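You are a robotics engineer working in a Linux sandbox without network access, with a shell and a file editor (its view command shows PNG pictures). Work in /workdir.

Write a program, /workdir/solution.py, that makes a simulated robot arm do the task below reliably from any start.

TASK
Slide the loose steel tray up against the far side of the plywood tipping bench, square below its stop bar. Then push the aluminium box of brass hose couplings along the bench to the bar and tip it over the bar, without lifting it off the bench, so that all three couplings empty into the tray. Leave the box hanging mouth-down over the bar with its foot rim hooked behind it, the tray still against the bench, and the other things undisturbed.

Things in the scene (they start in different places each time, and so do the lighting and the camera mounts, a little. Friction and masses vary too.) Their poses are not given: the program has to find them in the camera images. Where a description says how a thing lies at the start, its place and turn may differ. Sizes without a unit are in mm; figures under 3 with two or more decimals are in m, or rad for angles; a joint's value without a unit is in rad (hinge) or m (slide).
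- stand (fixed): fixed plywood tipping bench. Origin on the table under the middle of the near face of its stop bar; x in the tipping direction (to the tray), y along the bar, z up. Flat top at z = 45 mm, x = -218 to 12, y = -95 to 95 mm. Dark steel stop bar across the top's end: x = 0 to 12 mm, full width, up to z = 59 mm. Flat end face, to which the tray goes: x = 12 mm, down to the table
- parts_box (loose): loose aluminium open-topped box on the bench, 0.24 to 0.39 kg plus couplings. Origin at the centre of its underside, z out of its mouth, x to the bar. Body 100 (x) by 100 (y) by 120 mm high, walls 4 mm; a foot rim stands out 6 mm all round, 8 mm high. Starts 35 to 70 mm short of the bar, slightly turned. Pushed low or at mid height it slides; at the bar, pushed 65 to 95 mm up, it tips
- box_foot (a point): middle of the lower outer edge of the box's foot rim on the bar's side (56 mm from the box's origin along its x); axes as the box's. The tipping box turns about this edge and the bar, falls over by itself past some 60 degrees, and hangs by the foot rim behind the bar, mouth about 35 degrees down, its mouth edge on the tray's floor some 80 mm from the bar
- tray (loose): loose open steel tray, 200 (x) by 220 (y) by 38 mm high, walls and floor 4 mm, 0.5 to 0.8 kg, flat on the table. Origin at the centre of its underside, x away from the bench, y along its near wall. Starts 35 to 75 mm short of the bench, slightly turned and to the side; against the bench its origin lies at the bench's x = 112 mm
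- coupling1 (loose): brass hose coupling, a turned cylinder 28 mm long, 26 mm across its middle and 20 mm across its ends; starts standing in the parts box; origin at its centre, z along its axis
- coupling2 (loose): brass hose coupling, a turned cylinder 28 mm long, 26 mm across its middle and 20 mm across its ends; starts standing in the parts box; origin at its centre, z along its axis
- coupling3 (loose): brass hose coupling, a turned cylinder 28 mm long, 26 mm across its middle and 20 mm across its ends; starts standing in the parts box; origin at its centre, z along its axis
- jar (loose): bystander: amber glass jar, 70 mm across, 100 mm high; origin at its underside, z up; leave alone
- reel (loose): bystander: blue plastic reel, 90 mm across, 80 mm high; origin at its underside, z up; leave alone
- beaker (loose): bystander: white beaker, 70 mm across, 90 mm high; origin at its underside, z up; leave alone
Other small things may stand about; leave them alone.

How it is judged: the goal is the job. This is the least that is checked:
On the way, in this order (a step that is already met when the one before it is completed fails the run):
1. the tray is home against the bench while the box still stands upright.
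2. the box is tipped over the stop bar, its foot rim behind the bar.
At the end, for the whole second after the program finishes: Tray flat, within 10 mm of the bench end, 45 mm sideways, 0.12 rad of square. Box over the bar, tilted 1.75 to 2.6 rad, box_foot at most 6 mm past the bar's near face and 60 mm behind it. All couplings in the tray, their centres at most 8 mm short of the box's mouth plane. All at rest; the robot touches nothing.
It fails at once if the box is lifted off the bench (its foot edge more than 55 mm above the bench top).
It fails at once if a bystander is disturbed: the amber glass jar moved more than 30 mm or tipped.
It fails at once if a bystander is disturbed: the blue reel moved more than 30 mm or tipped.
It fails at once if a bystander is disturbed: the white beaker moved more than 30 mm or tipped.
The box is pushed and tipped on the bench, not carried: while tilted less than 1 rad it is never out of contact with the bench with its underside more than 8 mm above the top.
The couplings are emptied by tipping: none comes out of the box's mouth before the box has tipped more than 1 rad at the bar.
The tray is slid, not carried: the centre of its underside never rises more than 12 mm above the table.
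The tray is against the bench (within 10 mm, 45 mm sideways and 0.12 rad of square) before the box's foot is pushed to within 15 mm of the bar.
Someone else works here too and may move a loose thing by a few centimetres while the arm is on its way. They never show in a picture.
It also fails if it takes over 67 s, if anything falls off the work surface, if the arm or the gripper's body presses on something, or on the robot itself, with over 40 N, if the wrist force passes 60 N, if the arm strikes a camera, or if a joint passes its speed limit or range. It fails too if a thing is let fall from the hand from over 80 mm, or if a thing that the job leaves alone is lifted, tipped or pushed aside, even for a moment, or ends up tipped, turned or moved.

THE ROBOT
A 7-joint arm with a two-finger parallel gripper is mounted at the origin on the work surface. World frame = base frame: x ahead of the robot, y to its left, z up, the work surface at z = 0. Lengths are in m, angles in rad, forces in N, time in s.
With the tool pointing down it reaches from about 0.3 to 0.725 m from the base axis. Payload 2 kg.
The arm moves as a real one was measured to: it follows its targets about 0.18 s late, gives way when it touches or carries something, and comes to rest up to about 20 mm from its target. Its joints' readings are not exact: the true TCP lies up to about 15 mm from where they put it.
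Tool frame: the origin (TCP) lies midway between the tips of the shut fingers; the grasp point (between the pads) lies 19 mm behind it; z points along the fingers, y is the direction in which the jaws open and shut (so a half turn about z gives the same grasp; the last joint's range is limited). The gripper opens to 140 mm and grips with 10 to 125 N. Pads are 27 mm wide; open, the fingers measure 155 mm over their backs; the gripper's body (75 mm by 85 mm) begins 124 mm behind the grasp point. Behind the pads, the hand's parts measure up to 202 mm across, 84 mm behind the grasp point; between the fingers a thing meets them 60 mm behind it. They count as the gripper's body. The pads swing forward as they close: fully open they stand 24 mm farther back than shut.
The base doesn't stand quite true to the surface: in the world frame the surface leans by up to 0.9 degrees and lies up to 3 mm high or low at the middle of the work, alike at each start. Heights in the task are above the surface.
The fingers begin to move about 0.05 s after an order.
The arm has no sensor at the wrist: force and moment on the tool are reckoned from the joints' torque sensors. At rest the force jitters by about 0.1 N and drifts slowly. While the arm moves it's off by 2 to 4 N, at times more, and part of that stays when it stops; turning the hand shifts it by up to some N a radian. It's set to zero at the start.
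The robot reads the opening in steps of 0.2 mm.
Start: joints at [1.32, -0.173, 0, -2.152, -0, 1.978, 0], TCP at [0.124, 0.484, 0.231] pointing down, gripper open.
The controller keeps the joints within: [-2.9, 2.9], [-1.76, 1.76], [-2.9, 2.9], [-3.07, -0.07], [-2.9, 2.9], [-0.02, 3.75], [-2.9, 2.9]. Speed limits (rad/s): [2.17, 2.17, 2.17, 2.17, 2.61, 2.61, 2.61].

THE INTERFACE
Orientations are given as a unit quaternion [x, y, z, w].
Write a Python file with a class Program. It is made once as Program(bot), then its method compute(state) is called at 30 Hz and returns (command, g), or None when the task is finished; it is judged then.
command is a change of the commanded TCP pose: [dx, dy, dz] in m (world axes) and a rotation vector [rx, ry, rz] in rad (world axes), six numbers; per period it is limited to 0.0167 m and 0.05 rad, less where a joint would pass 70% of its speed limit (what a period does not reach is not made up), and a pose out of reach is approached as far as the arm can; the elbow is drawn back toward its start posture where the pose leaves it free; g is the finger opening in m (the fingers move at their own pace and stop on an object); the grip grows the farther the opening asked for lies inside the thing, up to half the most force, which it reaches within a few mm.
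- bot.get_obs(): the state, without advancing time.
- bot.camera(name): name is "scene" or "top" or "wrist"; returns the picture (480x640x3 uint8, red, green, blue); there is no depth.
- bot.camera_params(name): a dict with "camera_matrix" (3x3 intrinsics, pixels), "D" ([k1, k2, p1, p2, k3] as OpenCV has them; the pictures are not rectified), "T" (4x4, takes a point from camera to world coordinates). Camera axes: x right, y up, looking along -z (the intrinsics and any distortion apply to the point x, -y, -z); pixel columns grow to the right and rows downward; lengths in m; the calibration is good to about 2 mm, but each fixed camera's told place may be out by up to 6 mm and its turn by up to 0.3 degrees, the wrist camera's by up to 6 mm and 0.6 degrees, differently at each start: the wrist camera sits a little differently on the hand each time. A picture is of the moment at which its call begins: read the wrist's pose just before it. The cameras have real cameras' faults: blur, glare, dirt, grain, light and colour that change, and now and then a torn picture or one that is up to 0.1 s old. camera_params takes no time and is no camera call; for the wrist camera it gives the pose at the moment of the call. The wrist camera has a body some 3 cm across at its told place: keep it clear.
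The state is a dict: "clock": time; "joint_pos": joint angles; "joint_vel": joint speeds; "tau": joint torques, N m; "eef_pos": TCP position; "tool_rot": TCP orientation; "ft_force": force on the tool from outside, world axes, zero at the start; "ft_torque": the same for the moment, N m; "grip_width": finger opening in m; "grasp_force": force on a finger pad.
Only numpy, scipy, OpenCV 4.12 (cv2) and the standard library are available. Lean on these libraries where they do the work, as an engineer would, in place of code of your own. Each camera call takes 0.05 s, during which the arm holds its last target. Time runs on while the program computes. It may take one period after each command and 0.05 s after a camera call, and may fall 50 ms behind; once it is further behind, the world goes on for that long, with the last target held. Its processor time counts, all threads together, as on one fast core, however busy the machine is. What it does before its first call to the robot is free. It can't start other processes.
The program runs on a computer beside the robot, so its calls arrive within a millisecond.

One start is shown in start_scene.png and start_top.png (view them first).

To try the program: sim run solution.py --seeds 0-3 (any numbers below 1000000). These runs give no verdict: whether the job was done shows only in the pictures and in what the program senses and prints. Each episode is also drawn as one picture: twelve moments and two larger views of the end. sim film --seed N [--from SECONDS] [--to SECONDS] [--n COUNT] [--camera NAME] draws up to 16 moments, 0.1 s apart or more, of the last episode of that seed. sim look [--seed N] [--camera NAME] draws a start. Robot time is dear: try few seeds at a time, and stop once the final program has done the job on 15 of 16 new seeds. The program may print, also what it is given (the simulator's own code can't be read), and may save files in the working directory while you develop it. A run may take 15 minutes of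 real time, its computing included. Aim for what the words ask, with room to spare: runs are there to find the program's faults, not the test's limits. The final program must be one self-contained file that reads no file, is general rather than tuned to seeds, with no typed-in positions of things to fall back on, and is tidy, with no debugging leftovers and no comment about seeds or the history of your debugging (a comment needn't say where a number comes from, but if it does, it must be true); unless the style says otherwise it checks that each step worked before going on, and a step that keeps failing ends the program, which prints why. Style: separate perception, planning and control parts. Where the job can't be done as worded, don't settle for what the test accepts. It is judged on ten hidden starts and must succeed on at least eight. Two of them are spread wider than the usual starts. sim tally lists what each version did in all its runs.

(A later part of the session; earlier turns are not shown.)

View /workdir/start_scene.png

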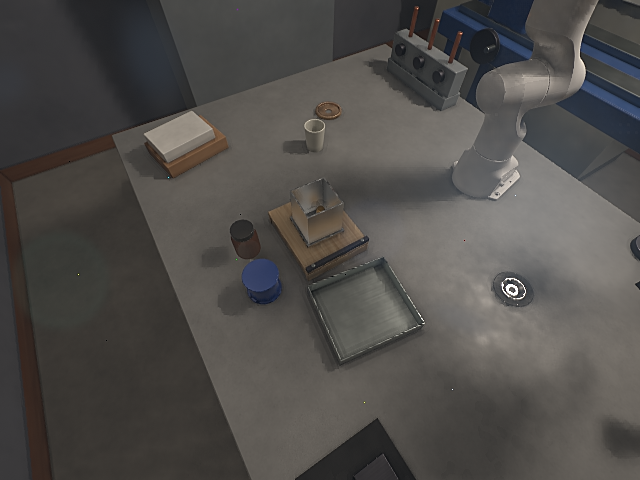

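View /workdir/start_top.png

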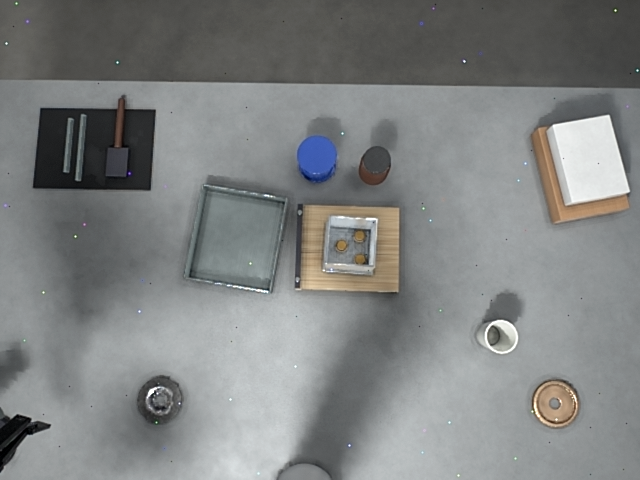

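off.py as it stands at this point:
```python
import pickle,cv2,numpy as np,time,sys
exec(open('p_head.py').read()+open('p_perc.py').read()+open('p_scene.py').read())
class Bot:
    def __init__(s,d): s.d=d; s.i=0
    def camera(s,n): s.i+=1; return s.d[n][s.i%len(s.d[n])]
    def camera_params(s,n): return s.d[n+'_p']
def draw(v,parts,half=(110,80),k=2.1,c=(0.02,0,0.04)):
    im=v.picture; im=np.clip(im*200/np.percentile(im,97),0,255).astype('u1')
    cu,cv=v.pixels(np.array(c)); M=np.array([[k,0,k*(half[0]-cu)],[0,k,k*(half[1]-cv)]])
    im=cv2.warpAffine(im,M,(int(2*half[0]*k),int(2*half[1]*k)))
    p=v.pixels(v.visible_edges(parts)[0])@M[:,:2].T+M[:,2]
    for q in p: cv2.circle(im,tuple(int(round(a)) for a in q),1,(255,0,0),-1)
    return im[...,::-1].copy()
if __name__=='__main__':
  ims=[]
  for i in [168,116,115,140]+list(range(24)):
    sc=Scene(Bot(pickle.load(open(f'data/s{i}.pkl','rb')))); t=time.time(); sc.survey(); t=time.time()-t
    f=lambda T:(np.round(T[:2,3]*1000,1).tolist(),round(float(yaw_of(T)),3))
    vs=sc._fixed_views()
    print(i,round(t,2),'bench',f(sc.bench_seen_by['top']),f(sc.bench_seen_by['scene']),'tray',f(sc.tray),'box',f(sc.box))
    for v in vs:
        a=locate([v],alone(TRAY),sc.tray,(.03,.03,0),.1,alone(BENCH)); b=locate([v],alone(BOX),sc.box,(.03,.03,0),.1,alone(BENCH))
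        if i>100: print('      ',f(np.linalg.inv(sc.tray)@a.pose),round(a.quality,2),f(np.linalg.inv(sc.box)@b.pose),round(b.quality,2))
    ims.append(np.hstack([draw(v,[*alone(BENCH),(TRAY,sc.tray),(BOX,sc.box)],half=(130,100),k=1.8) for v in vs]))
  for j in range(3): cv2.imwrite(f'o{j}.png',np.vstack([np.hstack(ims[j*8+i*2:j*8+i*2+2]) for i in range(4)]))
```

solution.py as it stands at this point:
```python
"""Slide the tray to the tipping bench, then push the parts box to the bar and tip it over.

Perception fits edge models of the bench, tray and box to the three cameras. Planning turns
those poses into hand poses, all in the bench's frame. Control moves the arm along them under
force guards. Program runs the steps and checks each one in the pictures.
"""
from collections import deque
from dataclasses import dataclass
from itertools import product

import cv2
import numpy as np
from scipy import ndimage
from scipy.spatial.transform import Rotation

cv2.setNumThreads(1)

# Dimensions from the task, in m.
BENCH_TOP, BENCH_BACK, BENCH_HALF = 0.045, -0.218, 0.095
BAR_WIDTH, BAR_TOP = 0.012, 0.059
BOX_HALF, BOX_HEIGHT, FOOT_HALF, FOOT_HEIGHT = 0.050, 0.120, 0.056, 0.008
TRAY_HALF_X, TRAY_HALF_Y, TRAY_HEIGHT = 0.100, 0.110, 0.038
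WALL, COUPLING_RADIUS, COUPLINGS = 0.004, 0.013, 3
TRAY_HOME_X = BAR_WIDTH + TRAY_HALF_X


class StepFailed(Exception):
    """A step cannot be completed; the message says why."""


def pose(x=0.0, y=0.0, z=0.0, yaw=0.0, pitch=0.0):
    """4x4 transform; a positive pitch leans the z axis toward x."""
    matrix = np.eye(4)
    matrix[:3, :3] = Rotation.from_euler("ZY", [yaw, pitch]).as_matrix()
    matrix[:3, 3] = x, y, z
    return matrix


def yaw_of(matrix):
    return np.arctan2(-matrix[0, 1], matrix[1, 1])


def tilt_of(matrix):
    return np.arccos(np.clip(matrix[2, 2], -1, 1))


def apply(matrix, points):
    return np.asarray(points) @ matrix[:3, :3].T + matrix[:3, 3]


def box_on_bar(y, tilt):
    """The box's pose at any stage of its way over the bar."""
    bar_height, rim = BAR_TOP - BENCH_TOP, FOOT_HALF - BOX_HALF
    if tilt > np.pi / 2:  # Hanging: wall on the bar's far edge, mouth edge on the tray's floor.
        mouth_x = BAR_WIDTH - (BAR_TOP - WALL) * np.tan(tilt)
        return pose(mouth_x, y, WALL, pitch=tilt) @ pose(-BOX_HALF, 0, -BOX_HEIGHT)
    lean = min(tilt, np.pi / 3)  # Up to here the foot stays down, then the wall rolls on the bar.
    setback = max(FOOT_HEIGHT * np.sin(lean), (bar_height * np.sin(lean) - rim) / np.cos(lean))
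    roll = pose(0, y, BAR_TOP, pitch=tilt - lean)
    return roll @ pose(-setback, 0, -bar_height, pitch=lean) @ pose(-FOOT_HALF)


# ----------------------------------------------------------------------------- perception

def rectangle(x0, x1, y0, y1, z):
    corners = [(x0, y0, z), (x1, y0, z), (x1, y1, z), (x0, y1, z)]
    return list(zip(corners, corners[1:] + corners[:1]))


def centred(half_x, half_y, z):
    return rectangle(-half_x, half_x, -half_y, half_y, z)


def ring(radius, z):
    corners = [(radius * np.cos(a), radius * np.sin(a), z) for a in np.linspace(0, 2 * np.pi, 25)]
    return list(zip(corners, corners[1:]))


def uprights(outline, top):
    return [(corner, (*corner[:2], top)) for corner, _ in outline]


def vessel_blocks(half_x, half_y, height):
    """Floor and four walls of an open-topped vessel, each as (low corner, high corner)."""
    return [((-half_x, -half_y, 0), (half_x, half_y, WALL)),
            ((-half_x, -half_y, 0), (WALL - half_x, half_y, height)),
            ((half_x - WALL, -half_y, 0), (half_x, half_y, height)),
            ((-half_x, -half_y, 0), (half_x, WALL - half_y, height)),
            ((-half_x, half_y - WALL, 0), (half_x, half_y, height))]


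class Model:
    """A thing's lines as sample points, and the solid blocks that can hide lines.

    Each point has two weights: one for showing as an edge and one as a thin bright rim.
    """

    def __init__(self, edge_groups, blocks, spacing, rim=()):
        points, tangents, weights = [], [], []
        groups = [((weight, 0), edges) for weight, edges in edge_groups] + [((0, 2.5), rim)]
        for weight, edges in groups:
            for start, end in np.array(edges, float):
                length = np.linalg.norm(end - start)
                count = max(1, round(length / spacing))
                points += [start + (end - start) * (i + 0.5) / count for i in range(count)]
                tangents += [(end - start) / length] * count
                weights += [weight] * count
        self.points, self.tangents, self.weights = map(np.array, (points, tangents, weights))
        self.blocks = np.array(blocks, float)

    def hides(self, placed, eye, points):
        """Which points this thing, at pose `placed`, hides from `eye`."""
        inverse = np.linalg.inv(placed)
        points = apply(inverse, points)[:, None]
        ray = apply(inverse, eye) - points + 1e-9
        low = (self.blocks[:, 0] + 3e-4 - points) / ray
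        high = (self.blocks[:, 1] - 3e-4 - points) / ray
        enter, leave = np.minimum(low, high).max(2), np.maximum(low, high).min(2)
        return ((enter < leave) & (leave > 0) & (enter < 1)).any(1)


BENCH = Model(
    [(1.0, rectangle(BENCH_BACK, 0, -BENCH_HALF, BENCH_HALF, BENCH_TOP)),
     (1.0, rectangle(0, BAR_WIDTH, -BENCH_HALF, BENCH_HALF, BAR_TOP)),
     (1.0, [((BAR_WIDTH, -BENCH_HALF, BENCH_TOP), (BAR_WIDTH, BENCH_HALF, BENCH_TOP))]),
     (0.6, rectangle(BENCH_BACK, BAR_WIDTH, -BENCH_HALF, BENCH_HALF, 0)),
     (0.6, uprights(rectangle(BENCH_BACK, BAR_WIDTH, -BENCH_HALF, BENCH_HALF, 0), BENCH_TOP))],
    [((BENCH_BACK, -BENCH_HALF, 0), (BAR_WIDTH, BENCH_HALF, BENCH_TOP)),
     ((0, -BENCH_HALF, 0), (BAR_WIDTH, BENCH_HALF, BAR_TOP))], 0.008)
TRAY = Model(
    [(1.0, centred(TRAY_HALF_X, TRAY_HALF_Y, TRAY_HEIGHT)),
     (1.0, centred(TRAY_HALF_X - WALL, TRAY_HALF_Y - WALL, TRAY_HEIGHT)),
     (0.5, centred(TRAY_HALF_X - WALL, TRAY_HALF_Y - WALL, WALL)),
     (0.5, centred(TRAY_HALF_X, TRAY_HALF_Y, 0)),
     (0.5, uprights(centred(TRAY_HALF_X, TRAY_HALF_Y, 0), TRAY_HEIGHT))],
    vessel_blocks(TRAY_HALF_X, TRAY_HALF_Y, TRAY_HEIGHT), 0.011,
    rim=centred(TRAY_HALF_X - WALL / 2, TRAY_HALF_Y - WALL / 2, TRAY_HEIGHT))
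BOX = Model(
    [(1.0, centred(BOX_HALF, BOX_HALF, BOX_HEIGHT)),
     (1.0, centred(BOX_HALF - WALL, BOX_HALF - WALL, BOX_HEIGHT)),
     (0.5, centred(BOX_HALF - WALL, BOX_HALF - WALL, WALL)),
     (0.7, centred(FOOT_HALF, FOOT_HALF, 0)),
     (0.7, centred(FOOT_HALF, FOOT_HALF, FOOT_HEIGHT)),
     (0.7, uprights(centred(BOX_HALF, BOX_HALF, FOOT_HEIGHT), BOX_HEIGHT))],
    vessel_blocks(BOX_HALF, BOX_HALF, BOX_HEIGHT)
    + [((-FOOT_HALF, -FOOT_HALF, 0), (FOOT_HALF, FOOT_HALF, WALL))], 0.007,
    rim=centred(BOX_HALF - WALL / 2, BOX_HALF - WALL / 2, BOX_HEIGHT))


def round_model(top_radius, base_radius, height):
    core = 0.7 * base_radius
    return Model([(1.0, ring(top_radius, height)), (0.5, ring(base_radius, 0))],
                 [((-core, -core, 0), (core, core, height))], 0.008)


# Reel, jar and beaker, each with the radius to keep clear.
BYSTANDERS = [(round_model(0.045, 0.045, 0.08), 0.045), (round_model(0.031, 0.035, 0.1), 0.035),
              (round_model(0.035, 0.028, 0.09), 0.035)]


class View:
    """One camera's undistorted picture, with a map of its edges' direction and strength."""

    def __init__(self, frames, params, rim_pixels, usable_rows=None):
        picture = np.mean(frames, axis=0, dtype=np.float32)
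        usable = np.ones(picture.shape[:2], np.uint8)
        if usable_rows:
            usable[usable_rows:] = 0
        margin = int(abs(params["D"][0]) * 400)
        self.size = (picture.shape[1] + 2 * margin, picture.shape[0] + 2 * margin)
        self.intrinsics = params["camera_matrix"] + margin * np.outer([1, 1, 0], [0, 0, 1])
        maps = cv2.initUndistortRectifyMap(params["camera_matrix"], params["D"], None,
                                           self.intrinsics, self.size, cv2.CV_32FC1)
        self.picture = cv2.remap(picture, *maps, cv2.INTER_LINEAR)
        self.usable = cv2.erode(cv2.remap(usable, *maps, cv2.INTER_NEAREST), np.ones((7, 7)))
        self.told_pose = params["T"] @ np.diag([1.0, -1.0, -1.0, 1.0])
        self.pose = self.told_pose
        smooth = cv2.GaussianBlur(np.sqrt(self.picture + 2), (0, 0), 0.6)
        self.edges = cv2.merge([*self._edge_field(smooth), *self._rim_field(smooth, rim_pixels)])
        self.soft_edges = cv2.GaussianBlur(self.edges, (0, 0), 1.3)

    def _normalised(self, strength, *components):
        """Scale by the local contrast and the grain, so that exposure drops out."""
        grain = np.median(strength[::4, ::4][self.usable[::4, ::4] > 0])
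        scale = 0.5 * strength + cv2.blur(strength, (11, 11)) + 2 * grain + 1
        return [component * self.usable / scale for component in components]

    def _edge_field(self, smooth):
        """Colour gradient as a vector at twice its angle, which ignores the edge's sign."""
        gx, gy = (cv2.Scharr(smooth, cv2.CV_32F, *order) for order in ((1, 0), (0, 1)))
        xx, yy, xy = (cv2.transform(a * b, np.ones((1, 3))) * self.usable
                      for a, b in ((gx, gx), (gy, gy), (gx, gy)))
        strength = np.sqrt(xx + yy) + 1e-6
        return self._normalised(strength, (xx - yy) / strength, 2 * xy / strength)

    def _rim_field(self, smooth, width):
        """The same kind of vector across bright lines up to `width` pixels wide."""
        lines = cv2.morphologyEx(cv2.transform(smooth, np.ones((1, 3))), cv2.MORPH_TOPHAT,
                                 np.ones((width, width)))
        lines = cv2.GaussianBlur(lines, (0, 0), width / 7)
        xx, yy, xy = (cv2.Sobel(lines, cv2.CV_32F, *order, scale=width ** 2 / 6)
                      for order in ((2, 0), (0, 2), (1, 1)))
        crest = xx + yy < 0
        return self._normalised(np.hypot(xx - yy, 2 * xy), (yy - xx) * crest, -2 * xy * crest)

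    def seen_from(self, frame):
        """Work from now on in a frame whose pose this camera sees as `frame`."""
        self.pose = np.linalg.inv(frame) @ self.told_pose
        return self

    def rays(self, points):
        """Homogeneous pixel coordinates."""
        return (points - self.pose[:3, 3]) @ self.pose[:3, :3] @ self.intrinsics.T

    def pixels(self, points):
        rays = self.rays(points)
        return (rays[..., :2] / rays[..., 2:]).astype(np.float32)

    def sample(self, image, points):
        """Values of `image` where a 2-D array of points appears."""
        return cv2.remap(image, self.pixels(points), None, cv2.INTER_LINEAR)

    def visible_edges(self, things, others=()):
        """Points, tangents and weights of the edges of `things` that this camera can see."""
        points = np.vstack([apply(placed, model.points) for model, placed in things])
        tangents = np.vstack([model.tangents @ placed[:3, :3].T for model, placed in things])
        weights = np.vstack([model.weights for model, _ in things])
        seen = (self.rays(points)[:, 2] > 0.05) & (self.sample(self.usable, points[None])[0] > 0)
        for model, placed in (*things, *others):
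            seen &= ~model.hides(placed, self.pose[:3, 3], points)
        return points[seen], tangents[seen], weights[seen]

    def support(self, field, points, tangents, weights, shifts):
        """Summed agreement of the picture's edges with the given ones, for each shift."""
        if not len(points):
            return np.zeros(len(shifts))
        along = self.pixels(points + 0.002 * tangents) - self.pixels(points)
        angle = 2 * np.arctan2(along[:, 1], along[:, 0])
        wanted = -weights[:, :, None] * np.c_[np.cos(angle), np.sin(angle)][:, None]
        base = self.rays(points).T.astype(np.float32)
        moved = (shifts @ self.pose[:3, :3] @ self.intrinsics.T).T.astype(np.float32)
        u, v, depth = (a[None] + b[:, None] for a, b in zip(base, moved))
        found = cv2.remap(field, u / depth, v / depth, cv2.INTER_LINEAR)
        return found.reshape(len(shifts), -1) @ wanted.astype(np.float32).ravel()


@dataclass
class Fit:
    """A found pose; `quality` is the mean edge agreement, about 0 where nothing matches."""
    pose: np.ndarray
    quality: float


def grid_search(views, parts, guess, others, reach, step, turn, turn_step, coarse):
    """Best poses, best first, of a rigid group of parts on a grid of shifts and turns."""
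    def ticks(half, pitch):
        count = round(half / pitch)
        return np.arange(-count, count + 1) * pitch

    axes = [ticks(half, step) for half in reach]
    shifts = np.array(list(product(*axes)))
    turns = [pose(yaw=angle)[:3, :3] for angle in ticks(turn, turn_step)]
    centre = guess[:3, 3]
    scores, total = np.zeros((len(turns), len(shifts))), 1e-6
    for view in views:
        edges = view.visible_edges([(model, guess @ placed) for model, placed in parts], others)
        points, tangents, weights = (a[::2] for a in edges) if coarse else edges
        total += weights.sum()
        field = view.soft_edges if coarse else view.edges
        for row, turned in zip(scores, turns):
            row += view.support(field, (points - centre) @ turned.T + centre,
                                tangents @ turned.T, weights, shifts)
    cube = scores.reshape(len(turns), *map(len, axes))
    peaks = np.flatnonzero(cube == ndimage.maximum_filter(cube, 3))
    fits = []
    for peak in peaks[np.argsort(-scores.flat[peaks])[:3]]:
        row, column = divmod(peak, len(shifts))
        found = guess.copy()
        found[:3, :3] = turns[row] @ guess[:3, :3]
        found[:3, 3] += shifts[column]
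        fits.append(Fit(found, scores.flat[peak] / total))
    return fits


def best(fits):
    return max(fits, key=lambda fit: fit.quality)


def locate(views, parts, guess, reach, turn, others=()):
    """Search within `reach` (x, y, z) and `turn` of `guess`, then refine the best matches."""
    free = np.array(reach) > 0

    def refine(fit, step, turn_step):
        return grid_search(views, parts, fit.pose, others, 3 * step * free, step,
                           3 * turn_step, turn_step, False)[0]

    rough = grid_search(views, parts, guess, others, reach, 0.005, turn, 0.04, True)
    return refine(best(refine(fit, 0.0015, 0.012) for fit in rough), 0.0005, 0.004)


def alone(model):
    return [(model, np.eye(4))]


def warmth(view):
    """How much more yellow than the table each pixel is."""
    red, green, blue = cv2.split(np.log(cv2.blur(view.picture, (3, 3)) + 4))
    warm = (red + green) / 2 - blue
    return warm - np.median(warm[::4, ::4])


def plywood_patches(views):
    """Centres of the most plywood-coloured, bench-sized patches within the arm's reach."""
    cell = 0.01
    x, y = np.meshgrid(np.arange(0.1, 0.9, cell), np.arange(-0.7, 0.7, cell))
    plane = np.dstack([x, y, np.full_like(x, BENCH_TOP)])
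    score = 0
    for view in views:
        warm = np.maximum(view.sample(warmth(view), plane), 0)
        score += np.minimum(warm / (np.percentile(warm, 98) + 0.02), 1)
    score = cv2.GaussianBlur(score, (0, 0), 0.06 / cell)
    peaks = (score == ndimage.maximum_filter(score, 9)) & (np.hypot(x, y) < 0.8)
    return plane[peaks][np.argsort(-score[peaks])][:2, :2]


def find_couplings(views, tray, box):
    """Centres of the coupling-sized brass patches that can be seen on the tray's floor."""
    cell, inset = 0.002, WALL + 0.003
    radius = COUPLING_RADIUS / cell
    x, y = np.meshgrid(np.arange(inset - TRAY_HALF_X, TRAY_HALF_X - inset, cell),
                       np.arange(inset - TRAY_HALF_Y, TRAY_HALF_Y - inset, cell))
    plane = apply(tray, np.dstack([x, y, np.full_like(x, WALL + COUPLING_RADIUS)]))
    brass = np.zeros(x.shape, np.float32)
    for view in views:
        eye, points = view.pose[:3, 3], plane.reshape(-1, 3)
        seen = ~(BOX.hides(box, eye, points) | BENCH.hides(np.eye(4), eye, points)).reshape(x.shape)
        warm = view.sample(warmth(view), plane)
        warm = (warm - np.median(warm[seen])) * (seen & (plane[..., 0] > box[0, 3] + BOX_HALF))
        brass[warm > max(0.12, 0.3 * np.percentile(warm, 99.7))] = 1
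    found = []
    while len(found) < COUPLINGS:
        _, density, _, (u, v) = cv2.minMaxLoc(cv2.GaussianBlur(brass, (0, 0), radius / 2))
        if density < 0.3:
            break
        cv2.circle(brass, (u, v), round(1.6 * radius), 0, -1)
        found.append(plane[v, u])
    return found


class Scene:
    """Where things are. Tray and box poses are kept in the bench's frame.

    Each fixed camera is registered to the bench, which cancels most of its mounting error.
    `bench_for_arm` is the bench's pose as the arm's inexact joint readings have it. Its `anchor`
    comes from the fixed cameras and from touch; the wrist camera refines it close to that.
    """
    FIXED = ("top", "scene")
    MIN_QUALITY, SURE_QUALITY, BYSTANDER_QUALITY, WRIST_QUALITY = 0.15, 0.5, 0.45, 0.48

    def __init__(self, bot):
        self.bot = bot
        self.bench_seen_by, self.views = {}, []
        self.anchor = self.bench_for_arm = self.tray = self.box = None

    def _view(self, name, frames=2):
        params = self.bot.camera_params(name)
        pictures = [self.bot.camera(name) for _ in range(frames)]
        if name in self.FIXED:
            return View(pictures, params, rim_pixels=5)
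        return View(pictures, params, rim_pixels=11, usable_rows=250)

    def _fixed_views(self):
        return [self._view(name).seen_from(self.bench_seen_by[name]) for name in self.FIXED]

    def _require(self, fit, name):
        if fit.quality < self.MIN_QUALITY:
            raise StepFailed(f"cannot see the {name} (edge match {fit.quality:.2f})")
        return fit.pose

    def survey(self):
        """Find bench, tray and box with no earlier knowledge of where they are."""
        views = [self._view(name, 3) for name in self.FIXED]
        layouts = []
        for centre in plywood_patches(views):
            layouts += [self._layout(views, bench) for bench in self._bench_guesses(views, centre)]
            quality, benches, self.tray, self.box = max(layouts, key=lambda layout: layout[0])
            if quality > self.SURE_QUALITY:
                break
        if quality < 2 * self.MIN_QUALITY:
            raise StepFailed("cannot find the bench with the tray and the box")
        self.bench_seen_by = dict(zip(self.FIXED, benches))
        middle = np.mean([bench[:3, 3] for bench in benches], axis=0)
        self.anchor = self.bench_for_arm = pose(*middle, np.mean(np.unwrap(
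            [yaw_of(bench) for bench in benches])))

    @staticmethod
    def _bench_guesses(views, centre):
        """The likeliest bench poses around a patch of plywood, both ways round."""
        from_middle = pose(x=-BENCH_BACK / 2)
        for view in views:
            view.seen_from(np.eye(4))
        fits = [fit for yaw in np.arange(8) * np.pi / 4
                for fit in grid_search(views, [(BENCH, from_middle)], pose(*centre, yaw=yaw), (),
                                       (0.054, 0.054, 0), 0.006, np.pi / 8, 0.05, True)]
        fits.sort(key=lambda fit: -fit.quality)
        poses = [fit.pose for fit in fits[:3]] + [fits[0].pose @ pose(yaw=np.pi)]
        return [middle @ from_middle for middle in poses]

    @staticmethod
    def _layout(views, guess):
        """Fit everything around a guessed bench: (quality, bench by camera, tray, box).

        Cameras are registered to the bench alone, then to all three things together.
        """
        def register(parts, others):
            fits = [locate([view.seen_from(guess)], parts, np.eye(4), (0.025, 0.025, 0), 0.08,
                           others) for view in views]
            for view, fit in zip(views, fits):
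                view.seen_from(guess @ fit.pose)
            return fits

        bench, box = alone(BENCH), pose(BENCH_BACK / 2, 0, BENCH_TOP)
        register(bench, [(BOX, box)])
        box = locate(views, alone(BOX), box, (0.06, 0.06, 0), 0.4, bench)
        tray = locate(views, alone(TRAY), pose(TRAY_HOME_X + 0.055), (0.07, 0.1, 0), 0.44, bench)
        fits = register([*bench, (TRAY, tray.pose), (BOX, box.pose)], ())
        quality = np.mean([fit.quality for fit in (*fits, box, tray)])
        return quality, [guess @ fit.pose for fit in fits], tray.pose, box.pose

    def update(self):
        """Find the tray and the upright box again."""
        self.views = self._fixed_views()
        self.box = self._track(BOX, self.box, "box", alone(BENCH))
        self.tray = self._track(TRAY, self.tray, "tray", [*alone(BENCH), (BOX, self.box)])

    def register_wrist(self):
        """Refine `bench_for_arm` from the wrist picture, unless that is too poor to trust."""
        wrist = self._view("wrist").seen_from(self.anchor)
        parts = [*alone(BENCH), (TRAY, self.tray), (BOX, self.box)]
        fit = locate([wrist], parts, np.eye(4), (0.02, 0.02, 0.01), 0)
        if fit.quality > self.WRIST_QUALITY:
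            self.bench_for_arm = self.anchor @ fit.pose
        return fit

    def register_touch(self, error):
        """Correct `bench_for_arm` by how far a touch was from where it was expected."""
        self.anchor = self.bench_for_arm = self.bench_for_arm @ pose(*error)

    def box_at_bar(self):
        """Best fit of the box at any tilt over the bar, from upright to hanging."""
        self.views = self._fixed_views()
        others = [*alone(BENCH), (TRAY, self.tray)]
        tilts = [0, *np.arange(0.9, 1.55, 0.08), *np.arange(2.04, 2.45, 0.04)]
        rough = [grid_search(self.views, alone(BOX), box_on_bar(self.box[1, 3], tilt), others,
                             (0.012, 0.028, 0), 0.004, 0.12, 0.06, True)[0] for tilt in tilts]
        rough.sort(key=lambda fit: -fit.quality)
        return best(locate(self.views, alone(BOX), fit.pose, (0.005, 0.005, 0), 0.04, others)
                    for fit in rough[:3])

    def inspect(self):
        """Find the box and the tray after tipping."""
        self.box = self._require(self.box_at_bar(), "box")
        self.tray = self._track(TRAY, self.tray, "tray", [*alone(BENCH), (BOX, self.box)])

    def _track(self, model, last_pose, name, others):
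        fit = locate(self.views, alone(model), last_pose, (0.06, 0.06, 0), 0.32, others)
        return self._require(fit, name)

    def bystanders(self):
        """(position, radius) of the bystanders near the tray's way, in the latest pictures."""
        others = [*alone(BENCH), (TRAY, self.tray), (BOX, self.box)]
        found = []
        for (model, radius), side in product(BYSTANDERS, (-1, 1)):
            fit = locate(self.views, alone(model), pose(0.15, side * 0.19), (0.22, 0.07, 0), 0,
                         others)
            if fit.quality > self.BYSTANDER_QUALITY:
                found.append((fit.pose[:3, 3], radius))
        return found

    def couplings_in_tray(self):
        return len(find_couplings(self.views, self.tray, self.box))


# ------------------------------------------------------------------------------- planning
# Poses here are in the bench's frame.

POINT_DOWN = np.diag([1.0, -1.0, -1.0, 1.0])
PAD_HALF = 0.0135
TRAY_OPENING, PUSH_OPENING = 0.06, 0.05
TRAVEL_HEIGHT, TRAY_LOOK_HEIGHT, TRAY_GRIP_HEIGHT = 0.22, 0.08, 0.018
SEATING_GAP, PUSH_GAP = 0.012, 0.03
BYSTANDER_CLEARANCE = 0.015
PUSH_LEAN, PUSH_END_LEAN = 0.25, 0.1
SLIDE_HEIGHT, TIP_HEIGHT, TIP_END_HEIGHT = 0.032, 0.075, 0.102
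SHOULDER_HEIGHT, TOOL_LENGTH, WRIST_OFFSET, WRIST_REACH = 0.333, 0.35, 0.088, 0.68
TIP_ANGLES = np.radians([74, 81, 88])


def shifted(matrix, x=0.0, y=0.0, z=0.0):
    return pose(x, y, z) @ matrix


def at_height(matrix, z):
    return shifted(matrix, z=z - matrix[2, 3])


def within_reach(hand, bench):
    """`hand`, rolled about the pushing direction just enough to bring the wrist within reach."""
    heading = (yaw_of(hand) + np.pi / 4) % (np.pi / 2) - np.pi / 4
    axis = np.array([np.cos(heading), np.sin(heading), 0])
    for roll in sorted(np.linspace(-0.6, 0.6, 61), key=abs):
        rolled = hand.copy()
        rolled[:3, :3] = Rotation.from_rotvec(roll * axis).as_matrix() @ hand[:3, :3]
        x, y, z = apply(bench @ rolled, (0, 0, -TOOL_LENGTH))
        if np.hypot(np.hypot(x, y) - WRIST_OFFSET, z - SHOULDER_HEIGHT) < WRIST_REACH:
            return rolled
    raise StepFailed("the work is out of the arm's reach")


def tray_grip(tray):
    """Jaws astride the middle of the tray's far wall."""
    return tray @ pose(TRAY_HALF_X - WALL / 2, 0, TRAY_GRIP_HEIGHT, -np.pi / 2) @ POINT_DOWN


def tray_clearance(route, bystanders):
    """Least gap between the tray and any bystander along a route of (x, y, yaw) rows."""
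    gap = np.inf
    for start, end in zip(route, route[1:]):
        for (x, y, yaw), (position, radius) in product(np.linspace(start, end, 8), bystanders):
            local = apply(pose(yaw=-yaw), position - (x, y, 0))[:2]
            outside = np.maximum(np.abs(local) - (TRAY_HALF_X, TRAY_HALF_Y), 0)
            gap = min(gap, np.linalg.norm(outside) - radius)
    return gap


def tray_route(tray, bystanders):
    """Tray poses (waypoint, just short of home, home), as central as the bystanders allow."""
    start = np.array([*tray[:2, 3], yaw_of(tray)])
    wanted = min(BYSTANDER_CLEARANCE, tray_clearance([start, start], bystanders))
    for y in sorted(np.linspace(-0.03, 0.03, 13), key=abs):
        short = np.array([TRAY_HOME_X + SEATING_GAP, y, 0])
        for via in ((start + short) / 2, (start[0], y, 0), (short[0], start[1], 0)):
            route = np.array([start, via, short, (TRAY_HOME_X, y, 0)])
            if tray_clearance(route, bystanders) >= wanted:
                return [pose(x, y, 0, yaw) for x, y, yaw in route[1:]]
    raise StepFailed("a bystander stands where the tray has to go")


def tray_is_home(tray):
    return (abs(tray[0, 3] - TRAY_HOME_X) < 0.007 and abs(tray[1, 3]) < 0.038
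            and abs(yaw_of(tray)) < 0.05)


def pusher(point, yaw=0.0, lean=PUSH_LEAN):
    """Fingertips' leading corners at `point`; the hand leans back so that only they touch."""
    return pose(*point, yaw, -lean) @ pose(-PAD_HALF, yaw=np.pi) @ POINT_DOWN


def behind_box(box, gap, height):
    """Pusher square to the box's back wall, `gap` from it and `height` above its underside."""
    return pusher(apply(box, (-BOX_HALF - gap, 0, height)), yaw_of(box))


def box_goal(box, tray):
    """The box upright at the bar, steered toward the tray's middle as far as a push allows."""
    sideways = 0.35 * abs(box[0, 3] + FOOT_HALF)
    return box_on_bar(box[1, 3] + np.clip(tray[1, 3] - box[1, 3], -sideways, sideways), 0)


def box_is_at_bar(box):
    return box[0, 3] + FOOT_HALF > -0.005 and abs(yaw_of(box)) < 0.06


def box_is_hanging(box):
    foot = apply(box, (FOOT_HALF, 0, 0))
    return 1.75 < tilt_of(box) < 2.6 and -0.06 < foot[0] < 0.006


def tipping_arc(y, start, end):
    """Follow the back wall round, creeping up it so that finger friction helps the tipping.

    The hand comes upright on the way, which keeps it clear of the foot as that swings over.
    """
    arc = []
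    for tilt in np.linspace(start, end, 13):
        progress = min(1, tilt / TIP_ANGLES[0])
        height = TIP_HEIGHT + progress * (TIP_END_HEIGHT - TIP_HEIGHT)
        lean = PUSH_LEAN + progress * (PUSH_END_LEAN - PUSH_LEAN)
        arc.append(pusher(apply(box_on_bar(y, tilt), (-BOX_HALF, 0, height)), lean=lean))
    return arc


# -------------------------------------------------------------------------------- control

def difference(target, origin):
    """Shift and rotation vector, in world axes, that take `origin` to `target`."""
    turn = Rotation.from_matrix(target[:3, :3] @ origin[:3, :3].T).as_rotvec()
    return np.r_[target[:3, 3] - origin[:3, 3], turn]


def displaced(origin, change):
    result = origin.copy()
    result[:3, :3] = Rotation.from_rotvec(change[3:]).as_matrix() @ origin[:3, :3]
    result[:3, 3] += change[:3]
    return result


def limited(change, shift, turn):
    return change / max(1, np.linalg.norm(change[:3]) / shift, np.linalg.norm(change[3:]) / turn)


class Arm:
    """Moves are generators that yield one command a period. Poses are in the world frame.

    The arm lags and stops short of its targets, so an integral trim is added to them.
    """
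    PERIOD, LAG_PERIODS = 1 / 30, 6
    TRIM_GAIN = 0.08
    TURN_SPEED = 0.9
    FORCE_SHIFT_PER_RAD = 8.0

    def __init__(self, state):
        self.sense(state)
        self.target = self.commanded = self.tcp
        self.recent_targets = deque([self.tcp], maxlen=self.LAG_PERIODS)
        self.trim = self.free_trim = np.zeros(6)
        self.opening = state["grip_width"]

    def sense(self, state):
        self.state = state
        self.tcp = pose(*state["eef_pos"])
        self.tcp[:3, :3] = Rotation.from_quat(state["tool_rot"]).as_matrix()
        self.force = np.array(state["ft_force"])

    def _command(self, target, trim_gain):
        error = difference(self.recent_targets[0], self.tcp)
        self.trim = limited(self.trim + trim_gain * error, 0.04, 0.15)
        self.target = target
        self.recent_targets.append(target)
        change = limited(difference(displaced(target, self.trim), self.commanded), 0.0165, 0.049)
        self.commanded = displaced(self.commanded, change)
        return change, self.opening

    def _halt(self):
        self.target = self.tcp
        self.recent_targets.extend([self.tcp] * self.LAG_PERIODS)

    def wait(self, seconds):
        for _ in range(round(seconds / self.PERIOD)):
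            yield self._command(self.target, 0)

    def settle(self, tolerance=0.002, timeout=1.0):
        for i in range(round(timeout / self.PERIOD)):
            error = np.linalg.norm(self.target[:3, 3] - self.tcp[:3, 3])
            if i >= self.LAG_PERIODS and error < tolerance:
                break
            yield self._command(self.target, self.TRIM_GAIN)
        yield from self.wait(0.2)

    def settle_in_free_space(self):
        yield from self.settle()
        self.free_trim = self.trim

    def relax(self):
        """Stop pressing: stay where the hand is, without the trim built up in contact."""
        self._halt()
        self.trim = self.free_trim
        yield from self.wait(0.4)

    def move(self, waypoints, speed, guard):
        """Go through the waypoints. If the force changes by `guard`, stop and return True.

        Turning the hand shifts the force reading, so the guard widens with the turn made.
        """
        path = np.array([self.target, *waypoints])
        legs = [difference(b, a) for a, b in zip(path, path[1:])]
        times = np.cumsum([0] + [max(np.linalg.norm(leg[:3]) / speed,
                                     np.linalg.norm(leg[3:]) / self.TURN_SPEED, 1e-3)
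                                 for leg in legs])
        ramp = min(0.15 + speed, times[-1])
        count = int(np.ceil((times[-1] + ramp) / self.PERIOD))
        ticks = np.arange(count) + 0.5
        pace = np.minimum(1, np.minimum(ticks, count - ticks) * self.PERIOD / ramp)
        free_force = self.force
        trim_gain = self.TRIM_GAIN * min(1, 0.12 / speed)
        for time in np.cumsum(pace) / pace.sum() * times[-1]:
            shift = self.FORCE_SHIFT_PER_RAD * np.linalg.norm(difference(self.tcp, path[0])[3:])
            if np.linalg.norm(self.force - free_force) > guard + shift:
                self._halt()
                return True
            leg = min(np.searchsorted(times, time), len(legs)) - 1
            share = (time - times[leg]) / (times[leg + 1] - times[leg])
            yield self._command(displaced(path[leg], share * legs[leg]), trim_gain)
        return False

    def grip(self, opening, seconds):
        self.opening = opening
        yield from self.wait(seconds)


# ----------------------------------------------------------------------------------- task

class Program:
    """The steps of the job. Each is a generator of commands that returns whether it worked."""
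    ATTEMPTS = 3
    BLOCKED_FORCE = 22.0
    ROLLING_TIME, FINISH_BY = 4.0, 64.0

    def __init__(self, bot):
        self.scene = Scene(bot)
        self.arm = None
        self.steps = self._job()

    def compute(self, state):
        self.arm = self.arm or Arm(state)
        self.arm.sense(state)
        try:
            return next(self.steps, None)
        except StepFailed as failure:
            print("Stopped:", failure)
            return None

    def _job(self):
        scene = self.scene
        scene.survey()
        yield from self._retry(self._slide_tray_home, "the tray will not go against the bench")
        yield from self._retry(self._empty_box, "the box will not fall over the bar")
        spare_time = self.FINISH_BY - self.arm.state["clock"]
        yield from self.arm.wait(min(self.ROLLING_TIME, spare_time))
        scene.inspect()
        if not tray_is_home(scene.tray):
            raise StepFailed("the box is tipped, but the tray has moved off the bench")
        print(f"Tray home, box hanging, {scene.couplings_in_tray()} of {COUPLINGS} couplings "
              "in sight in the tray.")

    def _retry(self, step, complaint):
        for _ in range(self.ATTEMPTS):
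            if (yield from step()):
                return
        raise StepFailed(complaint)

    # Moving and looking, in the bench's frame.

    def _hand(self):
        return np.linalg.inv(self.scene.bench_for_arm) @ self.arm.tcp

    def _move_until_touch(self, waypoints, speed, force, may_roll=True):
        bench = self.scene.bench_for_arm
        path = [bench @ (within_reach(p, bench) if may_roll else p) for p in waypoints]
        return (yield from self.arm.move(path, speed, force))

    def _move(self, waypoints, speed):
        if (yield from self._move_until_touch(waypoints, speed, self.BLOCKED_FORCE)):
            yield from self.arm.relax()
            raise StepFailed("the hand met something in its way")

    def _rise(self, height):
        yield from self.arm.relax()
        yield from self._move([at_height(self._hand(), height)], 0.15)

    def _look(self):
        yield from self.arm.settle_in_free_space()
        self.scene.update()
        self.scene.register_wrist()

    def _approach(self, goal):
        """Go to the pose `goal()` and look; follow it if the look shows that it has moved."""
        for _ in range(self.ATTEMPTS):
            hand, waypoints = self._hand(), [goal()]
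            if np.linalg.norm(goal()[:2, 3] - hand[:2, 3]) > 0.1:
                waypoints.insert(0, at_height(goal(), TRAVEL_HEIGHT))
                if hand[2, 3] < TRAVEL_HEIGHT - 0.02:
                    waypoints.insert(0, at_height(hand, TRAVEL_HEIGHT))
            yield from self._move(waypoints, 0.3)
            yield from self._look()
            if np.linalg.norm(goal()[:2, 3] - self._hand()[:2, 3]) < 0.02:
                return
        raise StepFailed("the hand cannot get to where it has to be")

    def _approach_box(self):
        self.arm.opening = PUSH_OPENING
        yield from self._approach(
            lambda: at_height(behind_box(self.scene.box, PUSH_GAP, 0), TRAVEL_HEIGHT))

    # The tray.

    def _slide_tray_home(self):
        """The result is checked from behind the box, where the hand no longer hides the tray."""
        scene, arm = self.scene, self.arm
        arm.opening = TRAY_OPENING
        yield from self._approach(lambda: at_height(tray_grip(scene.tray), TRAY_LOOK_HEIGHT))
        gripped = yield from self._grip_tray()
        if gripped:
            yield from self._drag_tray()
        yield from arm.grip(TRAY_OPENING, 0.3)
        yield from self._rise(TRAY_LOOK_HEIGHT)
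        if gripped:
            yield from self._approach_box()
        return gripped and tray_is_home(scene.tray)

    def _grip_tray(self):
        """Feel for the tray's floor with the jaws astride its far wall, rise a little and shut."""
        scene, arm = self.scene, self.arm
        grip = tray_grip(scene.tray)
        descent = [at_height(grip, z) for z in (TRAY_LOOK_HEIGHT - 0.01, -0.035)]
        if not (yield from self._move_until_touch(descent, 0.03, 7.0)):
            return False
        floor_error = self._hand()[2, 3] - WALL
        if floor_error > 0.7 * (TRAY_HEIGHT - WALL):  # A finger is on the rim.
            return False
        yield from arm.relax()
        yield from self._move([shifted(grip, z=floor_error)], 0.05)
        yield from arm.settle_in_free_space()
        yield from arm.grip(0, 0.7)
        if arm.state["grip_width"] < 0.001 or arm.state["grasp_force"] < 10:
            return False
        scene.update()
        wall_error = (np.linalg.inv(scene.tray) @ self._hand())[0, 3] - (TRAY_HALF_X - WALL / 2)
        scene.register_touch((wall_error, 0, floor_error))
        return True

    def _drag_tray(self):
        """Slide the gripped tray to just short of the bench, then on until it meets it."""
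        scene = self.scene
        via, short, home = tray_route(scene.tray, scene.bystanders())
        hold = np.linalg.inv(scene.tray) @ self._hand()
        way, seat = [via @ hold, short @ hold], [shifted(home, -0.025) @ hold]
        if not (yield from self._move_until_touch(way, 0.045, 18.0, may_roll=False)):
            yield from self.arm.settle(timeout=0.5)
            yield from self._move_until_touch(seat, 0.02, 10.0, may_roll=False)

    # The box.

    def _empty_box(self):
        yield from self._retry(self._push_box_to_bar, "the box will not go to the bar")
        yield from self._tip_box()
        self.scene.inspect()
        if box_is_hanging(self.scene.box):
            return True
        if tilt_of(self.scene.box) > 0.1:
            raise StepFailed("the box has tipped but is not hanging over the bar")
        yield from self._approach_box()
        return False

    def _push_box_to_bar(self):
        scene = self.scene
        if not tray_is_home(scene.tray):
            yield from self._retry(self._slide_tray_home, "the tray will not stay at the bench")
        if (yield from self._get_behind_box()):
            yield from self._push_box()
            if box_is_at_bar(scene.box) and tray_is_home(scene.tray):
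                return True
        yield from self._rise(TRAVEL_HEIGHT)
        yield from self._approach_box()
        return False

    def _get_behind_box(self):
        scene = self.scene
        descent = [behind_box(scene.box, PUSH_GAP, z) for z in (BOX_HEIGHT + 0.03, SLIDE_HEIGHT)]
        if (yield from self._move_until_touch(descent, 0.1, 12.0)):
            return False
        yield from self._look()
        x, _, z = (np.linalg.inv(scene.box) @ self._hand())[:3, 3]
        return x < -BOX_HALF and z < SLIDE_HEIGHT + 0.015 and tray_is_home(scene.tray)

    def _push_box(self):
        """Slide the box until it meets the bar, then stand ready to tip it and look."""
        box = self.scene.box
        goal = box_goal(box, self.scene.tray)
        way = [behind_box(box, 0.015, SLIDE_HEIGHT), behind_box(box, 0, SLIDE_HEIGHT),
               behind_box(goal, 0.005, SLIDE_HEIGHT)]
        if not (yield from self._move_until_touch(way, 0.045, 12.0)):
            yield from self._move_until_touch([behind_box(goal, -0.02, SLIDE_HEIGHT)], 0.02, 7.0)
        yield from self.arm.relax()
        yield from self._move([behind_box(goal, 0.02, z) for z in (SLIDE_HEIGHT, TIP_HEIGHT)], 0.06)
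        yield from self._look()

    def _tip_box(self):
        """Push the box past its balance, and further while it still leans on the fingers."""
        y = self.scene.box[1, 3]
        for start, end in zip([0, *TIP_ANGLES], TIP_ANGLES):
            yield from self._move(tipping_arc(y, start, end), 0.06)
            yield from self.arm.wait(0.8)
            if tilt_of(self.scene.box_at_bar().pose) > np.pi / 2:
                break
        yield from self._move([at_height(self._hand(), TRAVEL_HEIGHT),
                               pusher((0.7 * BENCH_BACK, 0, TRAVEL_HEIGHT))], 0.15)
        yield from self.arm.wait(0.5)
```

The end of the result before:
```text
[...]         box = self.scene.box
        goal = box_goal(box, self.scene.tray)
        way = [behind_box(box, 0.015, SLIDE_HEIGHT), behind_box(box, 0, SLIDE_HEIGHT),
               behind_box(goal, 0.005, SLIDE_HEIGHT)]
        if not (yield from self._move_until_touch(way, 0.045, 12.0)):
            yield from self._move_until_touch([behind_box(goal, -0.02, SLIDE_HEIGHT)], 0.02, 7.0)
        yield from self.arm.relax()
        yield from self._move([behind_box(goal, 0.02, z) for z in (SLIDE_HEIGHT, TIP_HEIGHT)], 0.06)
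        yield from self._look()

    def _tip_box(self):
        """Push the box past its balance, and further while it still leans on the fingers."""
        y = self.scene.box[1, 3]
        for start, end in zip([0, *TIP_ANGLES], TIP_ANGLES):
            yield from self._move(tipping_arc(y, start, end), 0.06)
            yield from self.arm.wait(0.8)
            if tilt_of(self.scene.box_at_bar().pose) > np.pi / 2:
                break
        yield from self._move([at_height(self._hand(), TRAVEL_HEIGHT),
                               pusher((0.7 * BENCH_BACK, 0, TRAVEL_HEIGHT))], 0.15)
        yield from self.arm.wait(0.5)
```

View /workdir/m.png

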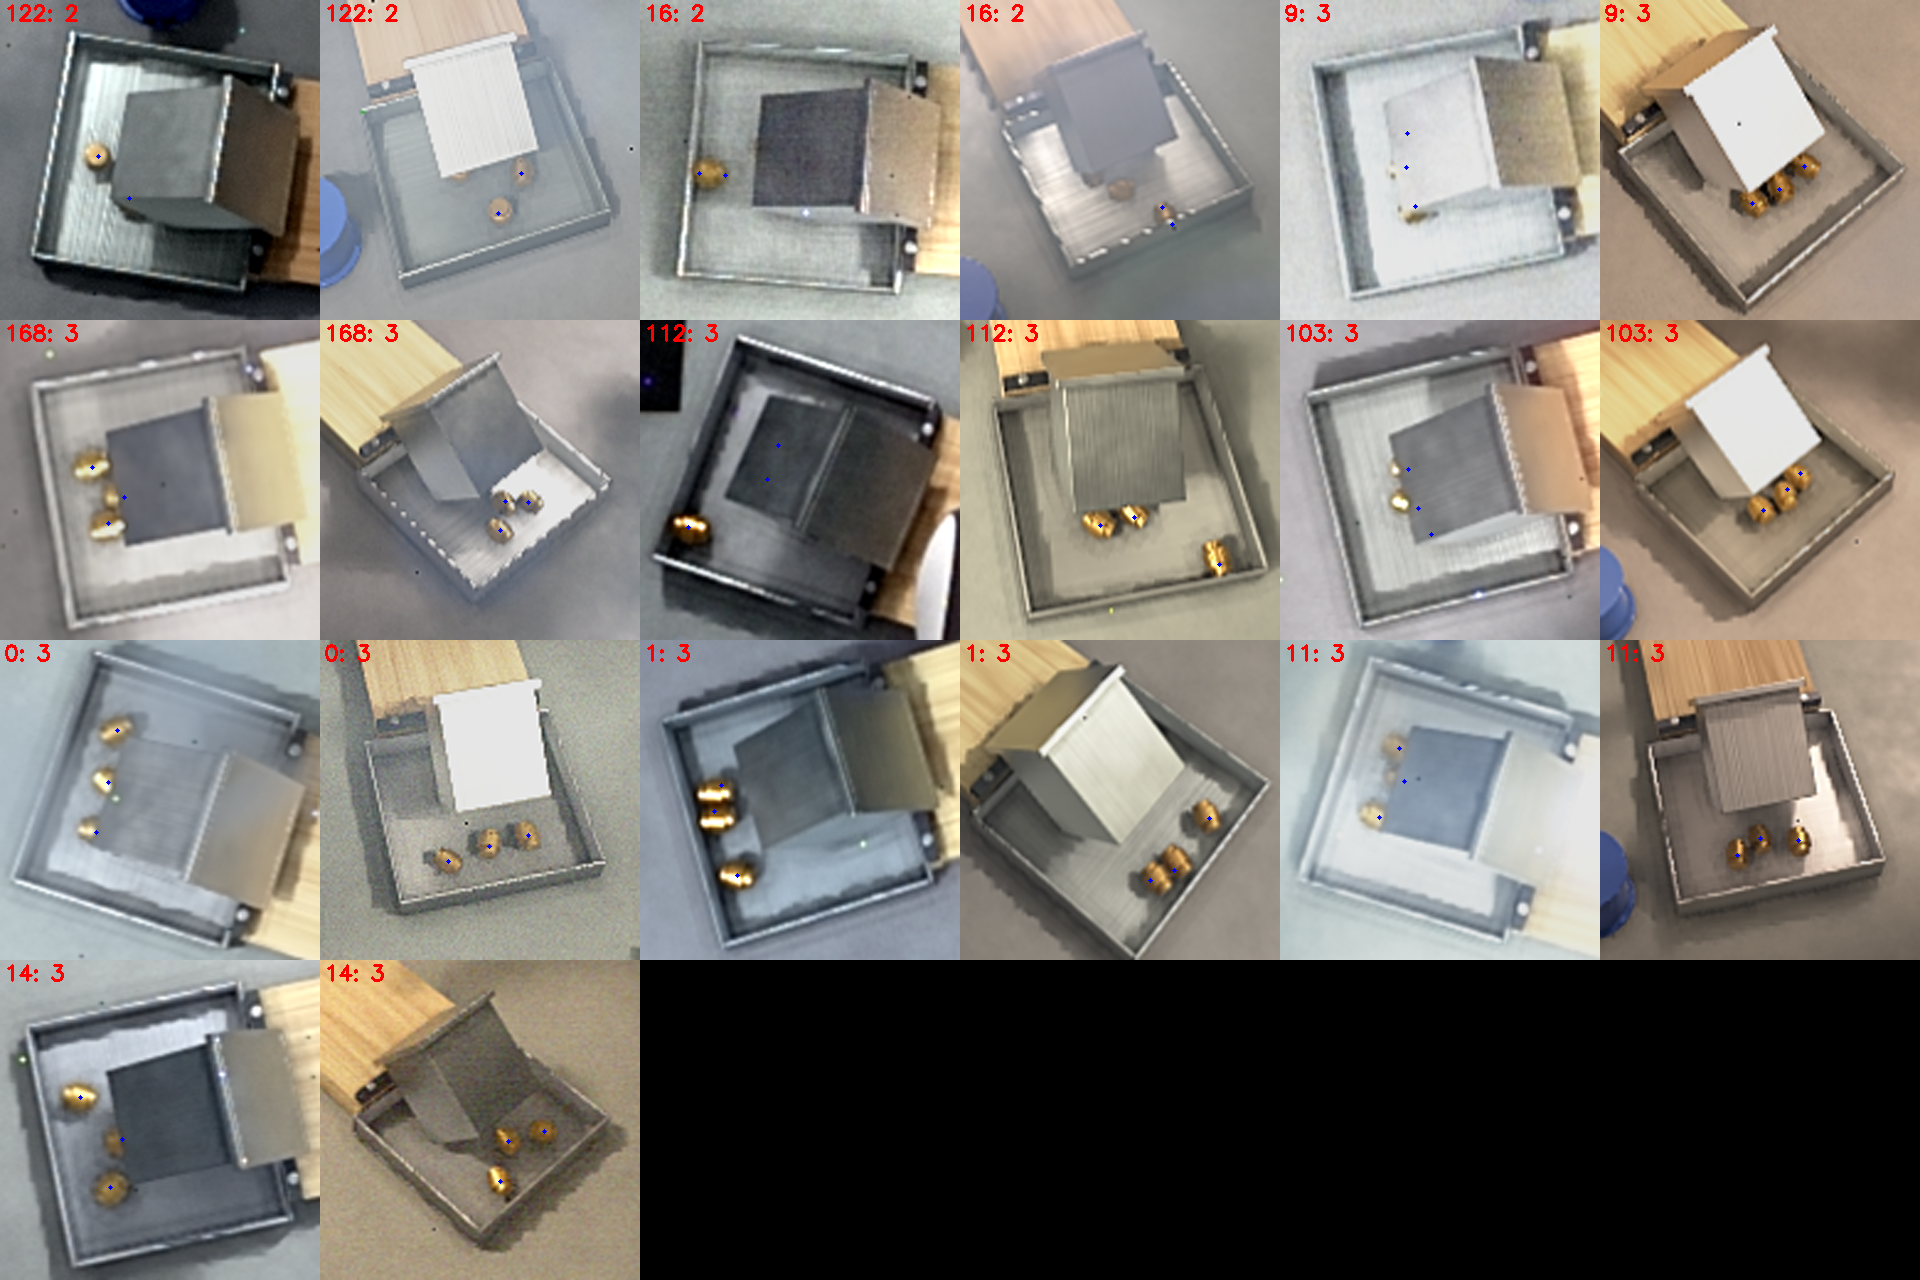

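```bash
cd /workdir; python3 - <<'E'
def R(a,b):
    global s
    assert a in s,a
    s=s.replace(a,b)
s=open('p_perc.py').read()
R("round(1.6 * radius)","round(1.8 * radius)")
R("def alone(model):\n",'def alone(model):\n    """A group of parts that holds just this model, at the origin."""\n')
R('''    def _edge_field''','''    def _edge_field''')
R('''def centred(''','''def centred(''')
open('p_perc.py','w').write(s)
s=open('p_scene.py').read()
R("            self.bench_for_arm = self.anchor @ fit.pose\n        return fit\n","            self.bench_for_arm = self.anchor @ fit.pose\n")
R("        layouts = []\n","        layouts, quality = [], 0\n")
R("""        self.anchor = self.bench_for_arm = pose(*middle, np.mean(np.unwrap(
            [yaw_of(bench) for bench in benches])))
""","""        yaw = np.mean(np.unwrap([yaw_of(bench) for bench in benches]))
        self.anchor = self.bench_for_arm = pose(*middle, yaw)
""")
R("        return View(pictures, params, rim_pixels=11, usable_rows=250)","        return View(pictures, params, rim_pixels=11, usable_rows=250)  # The hand fills the rest.")
open('p_scene.py','w').write(s)
s=open('p_plan.py').read()
a=s.index("POINT_DOWN ="); b=s.index("\n\ndef shifted")
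s=s[:a]+'''POINT_DOWN = np.diag([1.0, -1.0, -1.0, 1.0])
PAD_HALF = 0.0135
TRAY_OPENING, PUSH_OPENING = 0.06, 0.05
# Heights of the TCP above the table.
TRAVEL_HEIGHT, TRAY_LOOK_HEIGHT, TRAY_GRIP_HEIGHT = 0.22, 0.08, 0.018
# Heights of the fingertips on the box's back wall.
SLIDE_HEIGHT, TIP_HEIGHT, TIP_END_HEIGHT = 0.032, 0.075, 0.102
SEATING_GAP, PUSH_GAP = 0.012, 0.03
WANTED_CLEARANCE, LEAST_CLEARANCE = 0.015, 0.004
PUSH_LEAN, PUSH_END_LEAN = 0.25, 0.1
# Tilts to which the box is pushed, one after another, until it falls.
TIP_ANGLES = np.radians([74, 81, 88])
# A simple reach model: the wrist has to stay within a sphere around the shoulder.
SHOULDER_HEIGHT, TOOL_LENGTH, WRIST_OFFSET, WRIST_REACH = 0.333, 0.35, 0.088, 0.68
'''+s[b:]
a=s.index("    wanted = min(BYST"); b=s.index("\n\ndef tray_is_home")
s=s[:a]+'''    routes = []
    for y in sorted(np.linspace(-0.035, 0.035, 15), key=abs):
        short = np.array([TRAY_HOME_X + SEATING_GAP, y, 0])
        for via in ((start + short) / 2, (start[0], y, 0), (short[0], start[1], 0)):
            routes.append(np.array([start, via, short, (TRAY_HOME_X, y, 0)]))
    at_start = tray_clearance([start, start], bystanders)
    for clearance, route in product((WANTED_CLEARANCE, LEAST_CLEARANCE), routes):
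        if tray_clearance(route, bystanders) >= min(clearance, at_start):
            return [pose(x, y, 0, yaw) for x, y, yaw in route[1:]]
    raise StepFailed("a bystander stands where the tray has to go")
'''+s[b:]
R("abs(tray[1, 3]) < 0.038","abs(tray[1, 3]) < 0.04")
open('p_plan.py','w').write(s)
s=open('p_prog.py').read()
R("Each is a generator of commands that returns whether it worked.","They are generators of commands; those retried return success.")
R("        scene.inspect()\n        if not tray_is_home(scene.tray):","""        scene.inspect()
        if not box_is_hanging(scene.box):
            raise StepFailed("the box has not stayed on the bar")
        if not tray_is_home(scene.tray):""")
open('p_prog.py','w').write(s)
E
cat p_head.py p_perc.py p_scene.py p_plan.py p_ctrl.py p_prog.py > solution.py; awk 'length>100' solution.py
python3 -c "
from solution import *
for b in ([],[(np.array([.092,-.165,0]),.045)],[(np.array([.04,-.135,0]),.045)]): print([np.round(p[:2,3],3) for p in tray_route(pose(.174,.019,0,-.11),b)])"
sim run solution.py --seeds 5000-5007
```

```text
[array([0.149, 0.01 ]), array([0.124, 0.   ]), array([0.112, 0.   ])]
[array([0.149, 0.012]), array([0.124, 0.005]), array([0.112, 0.005])]
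[array([0.174, 0.035]), array([0.124, 0.035]), array([0.112, 0.035])]
seed 5000: ran (42.6 s, 1.93 s of it while the program computed)
  peaks (forces smoothed over 0.04 s; joint_speed as a share of its limit): {'wrist_N': 10.58, 'joint_speed': 0.3}
  printed:
    Tray home, box hanging, 3 of 3 couplings in sight in the tray.
seed 5001: ran (43.78 s, 2.55 s of it while the program computed)
  peaks (forces smoothed over 0.04 s; joint_speed as a share of its limit): {'wrist_N': 13.39, 'joint_speed': 0.3}
  printed:
    Tray home, box hanging, 3 of 3 couplings in sight in the tray.
seed 5002: ran (42.55 s, 2.42 s of it while the program computed)
  peaks (forces smoothed over 0.04 s; joint_speed as a share of its limit): {'wrist_N': 12.33, 'joint_speed': 0.45}
  printed:
    Tray home, box hanging, 3 of 3 couplings in sight in the tray.
seed 5003: ran (41.75 s, 2.18 s of it while the program computed)
  peaks (forces smoothed over 0.04 s; joint_speed as a share of its limit): {'wrist_N': 11.94, 'joint_speed': 0.29}
  printed:
    Tray home, box hanging, 3 of 3 couplings in sight in the tray.
seed 5004: ran (42.88 s, 1.84 s of it while the program computed)
  peaks (forces smoothed over 0.04 s; joint_speed as a share of its limit): {'wrist_N': 12.17, 'joint_speed': 0.31}
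  printed:
    Tray home, box hanging, 3 of 3 couplings in sight in the tray.
seed 5005: ran (43.86 s, 1.96 s of it while the program computed)
  peaks (forces smoothed over 0.04 s; joint_speed as a share of its limit): {'wrist_N': 13.63, 'joint_speed': 0.32}
  printed:
    Tray home, box hanging, 3 of 3 couplings in sight in the tray.
seed 5006: ran (45.09 s, 2.26 s of it while the program computed)
  peaks (forces smoothed over 0.04 s; joint_speed as a share of its limit): {'wrist_N': 13.57, 'joint_speed': 0.29}
  printed:
    Tray home, box hanging, 3 of 3 couplings in sight in the tray.
seed 5007: ran (42.18 s, 2.14 s of it while the program computed)
  peaks (forces smoothed over 0.04 s; joint_speed as a share of its limit): {'wrist_N': 12.29, 'joint_speed': 0.36}
  printed:
    Tray home, box hanging, 3 of 3 couplings in sight in the tray.
seed 5000 drawn, picture: /workdir/pics/film_53_5000.png
seed 5001 drawn, picture: /workdir/pics/film_53_5001.png
seed 5002 drawn, picture: /workdir/pics/film_53_5002.png
seed 5003 drawn, picture: /workdir/pics/film_53_5003.png
seed 5004 drawn, picture: /workdir/pics/film_53_5004.png
seed 5005 drawn, picture: /workdir/pics/film_53_5005.png
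seed 5006 drawn, picture: /workdir/pics/film_53_5006.png
seed 5007 drawn, picture: /workdir/pics/film_53_5007.png
8 run
```

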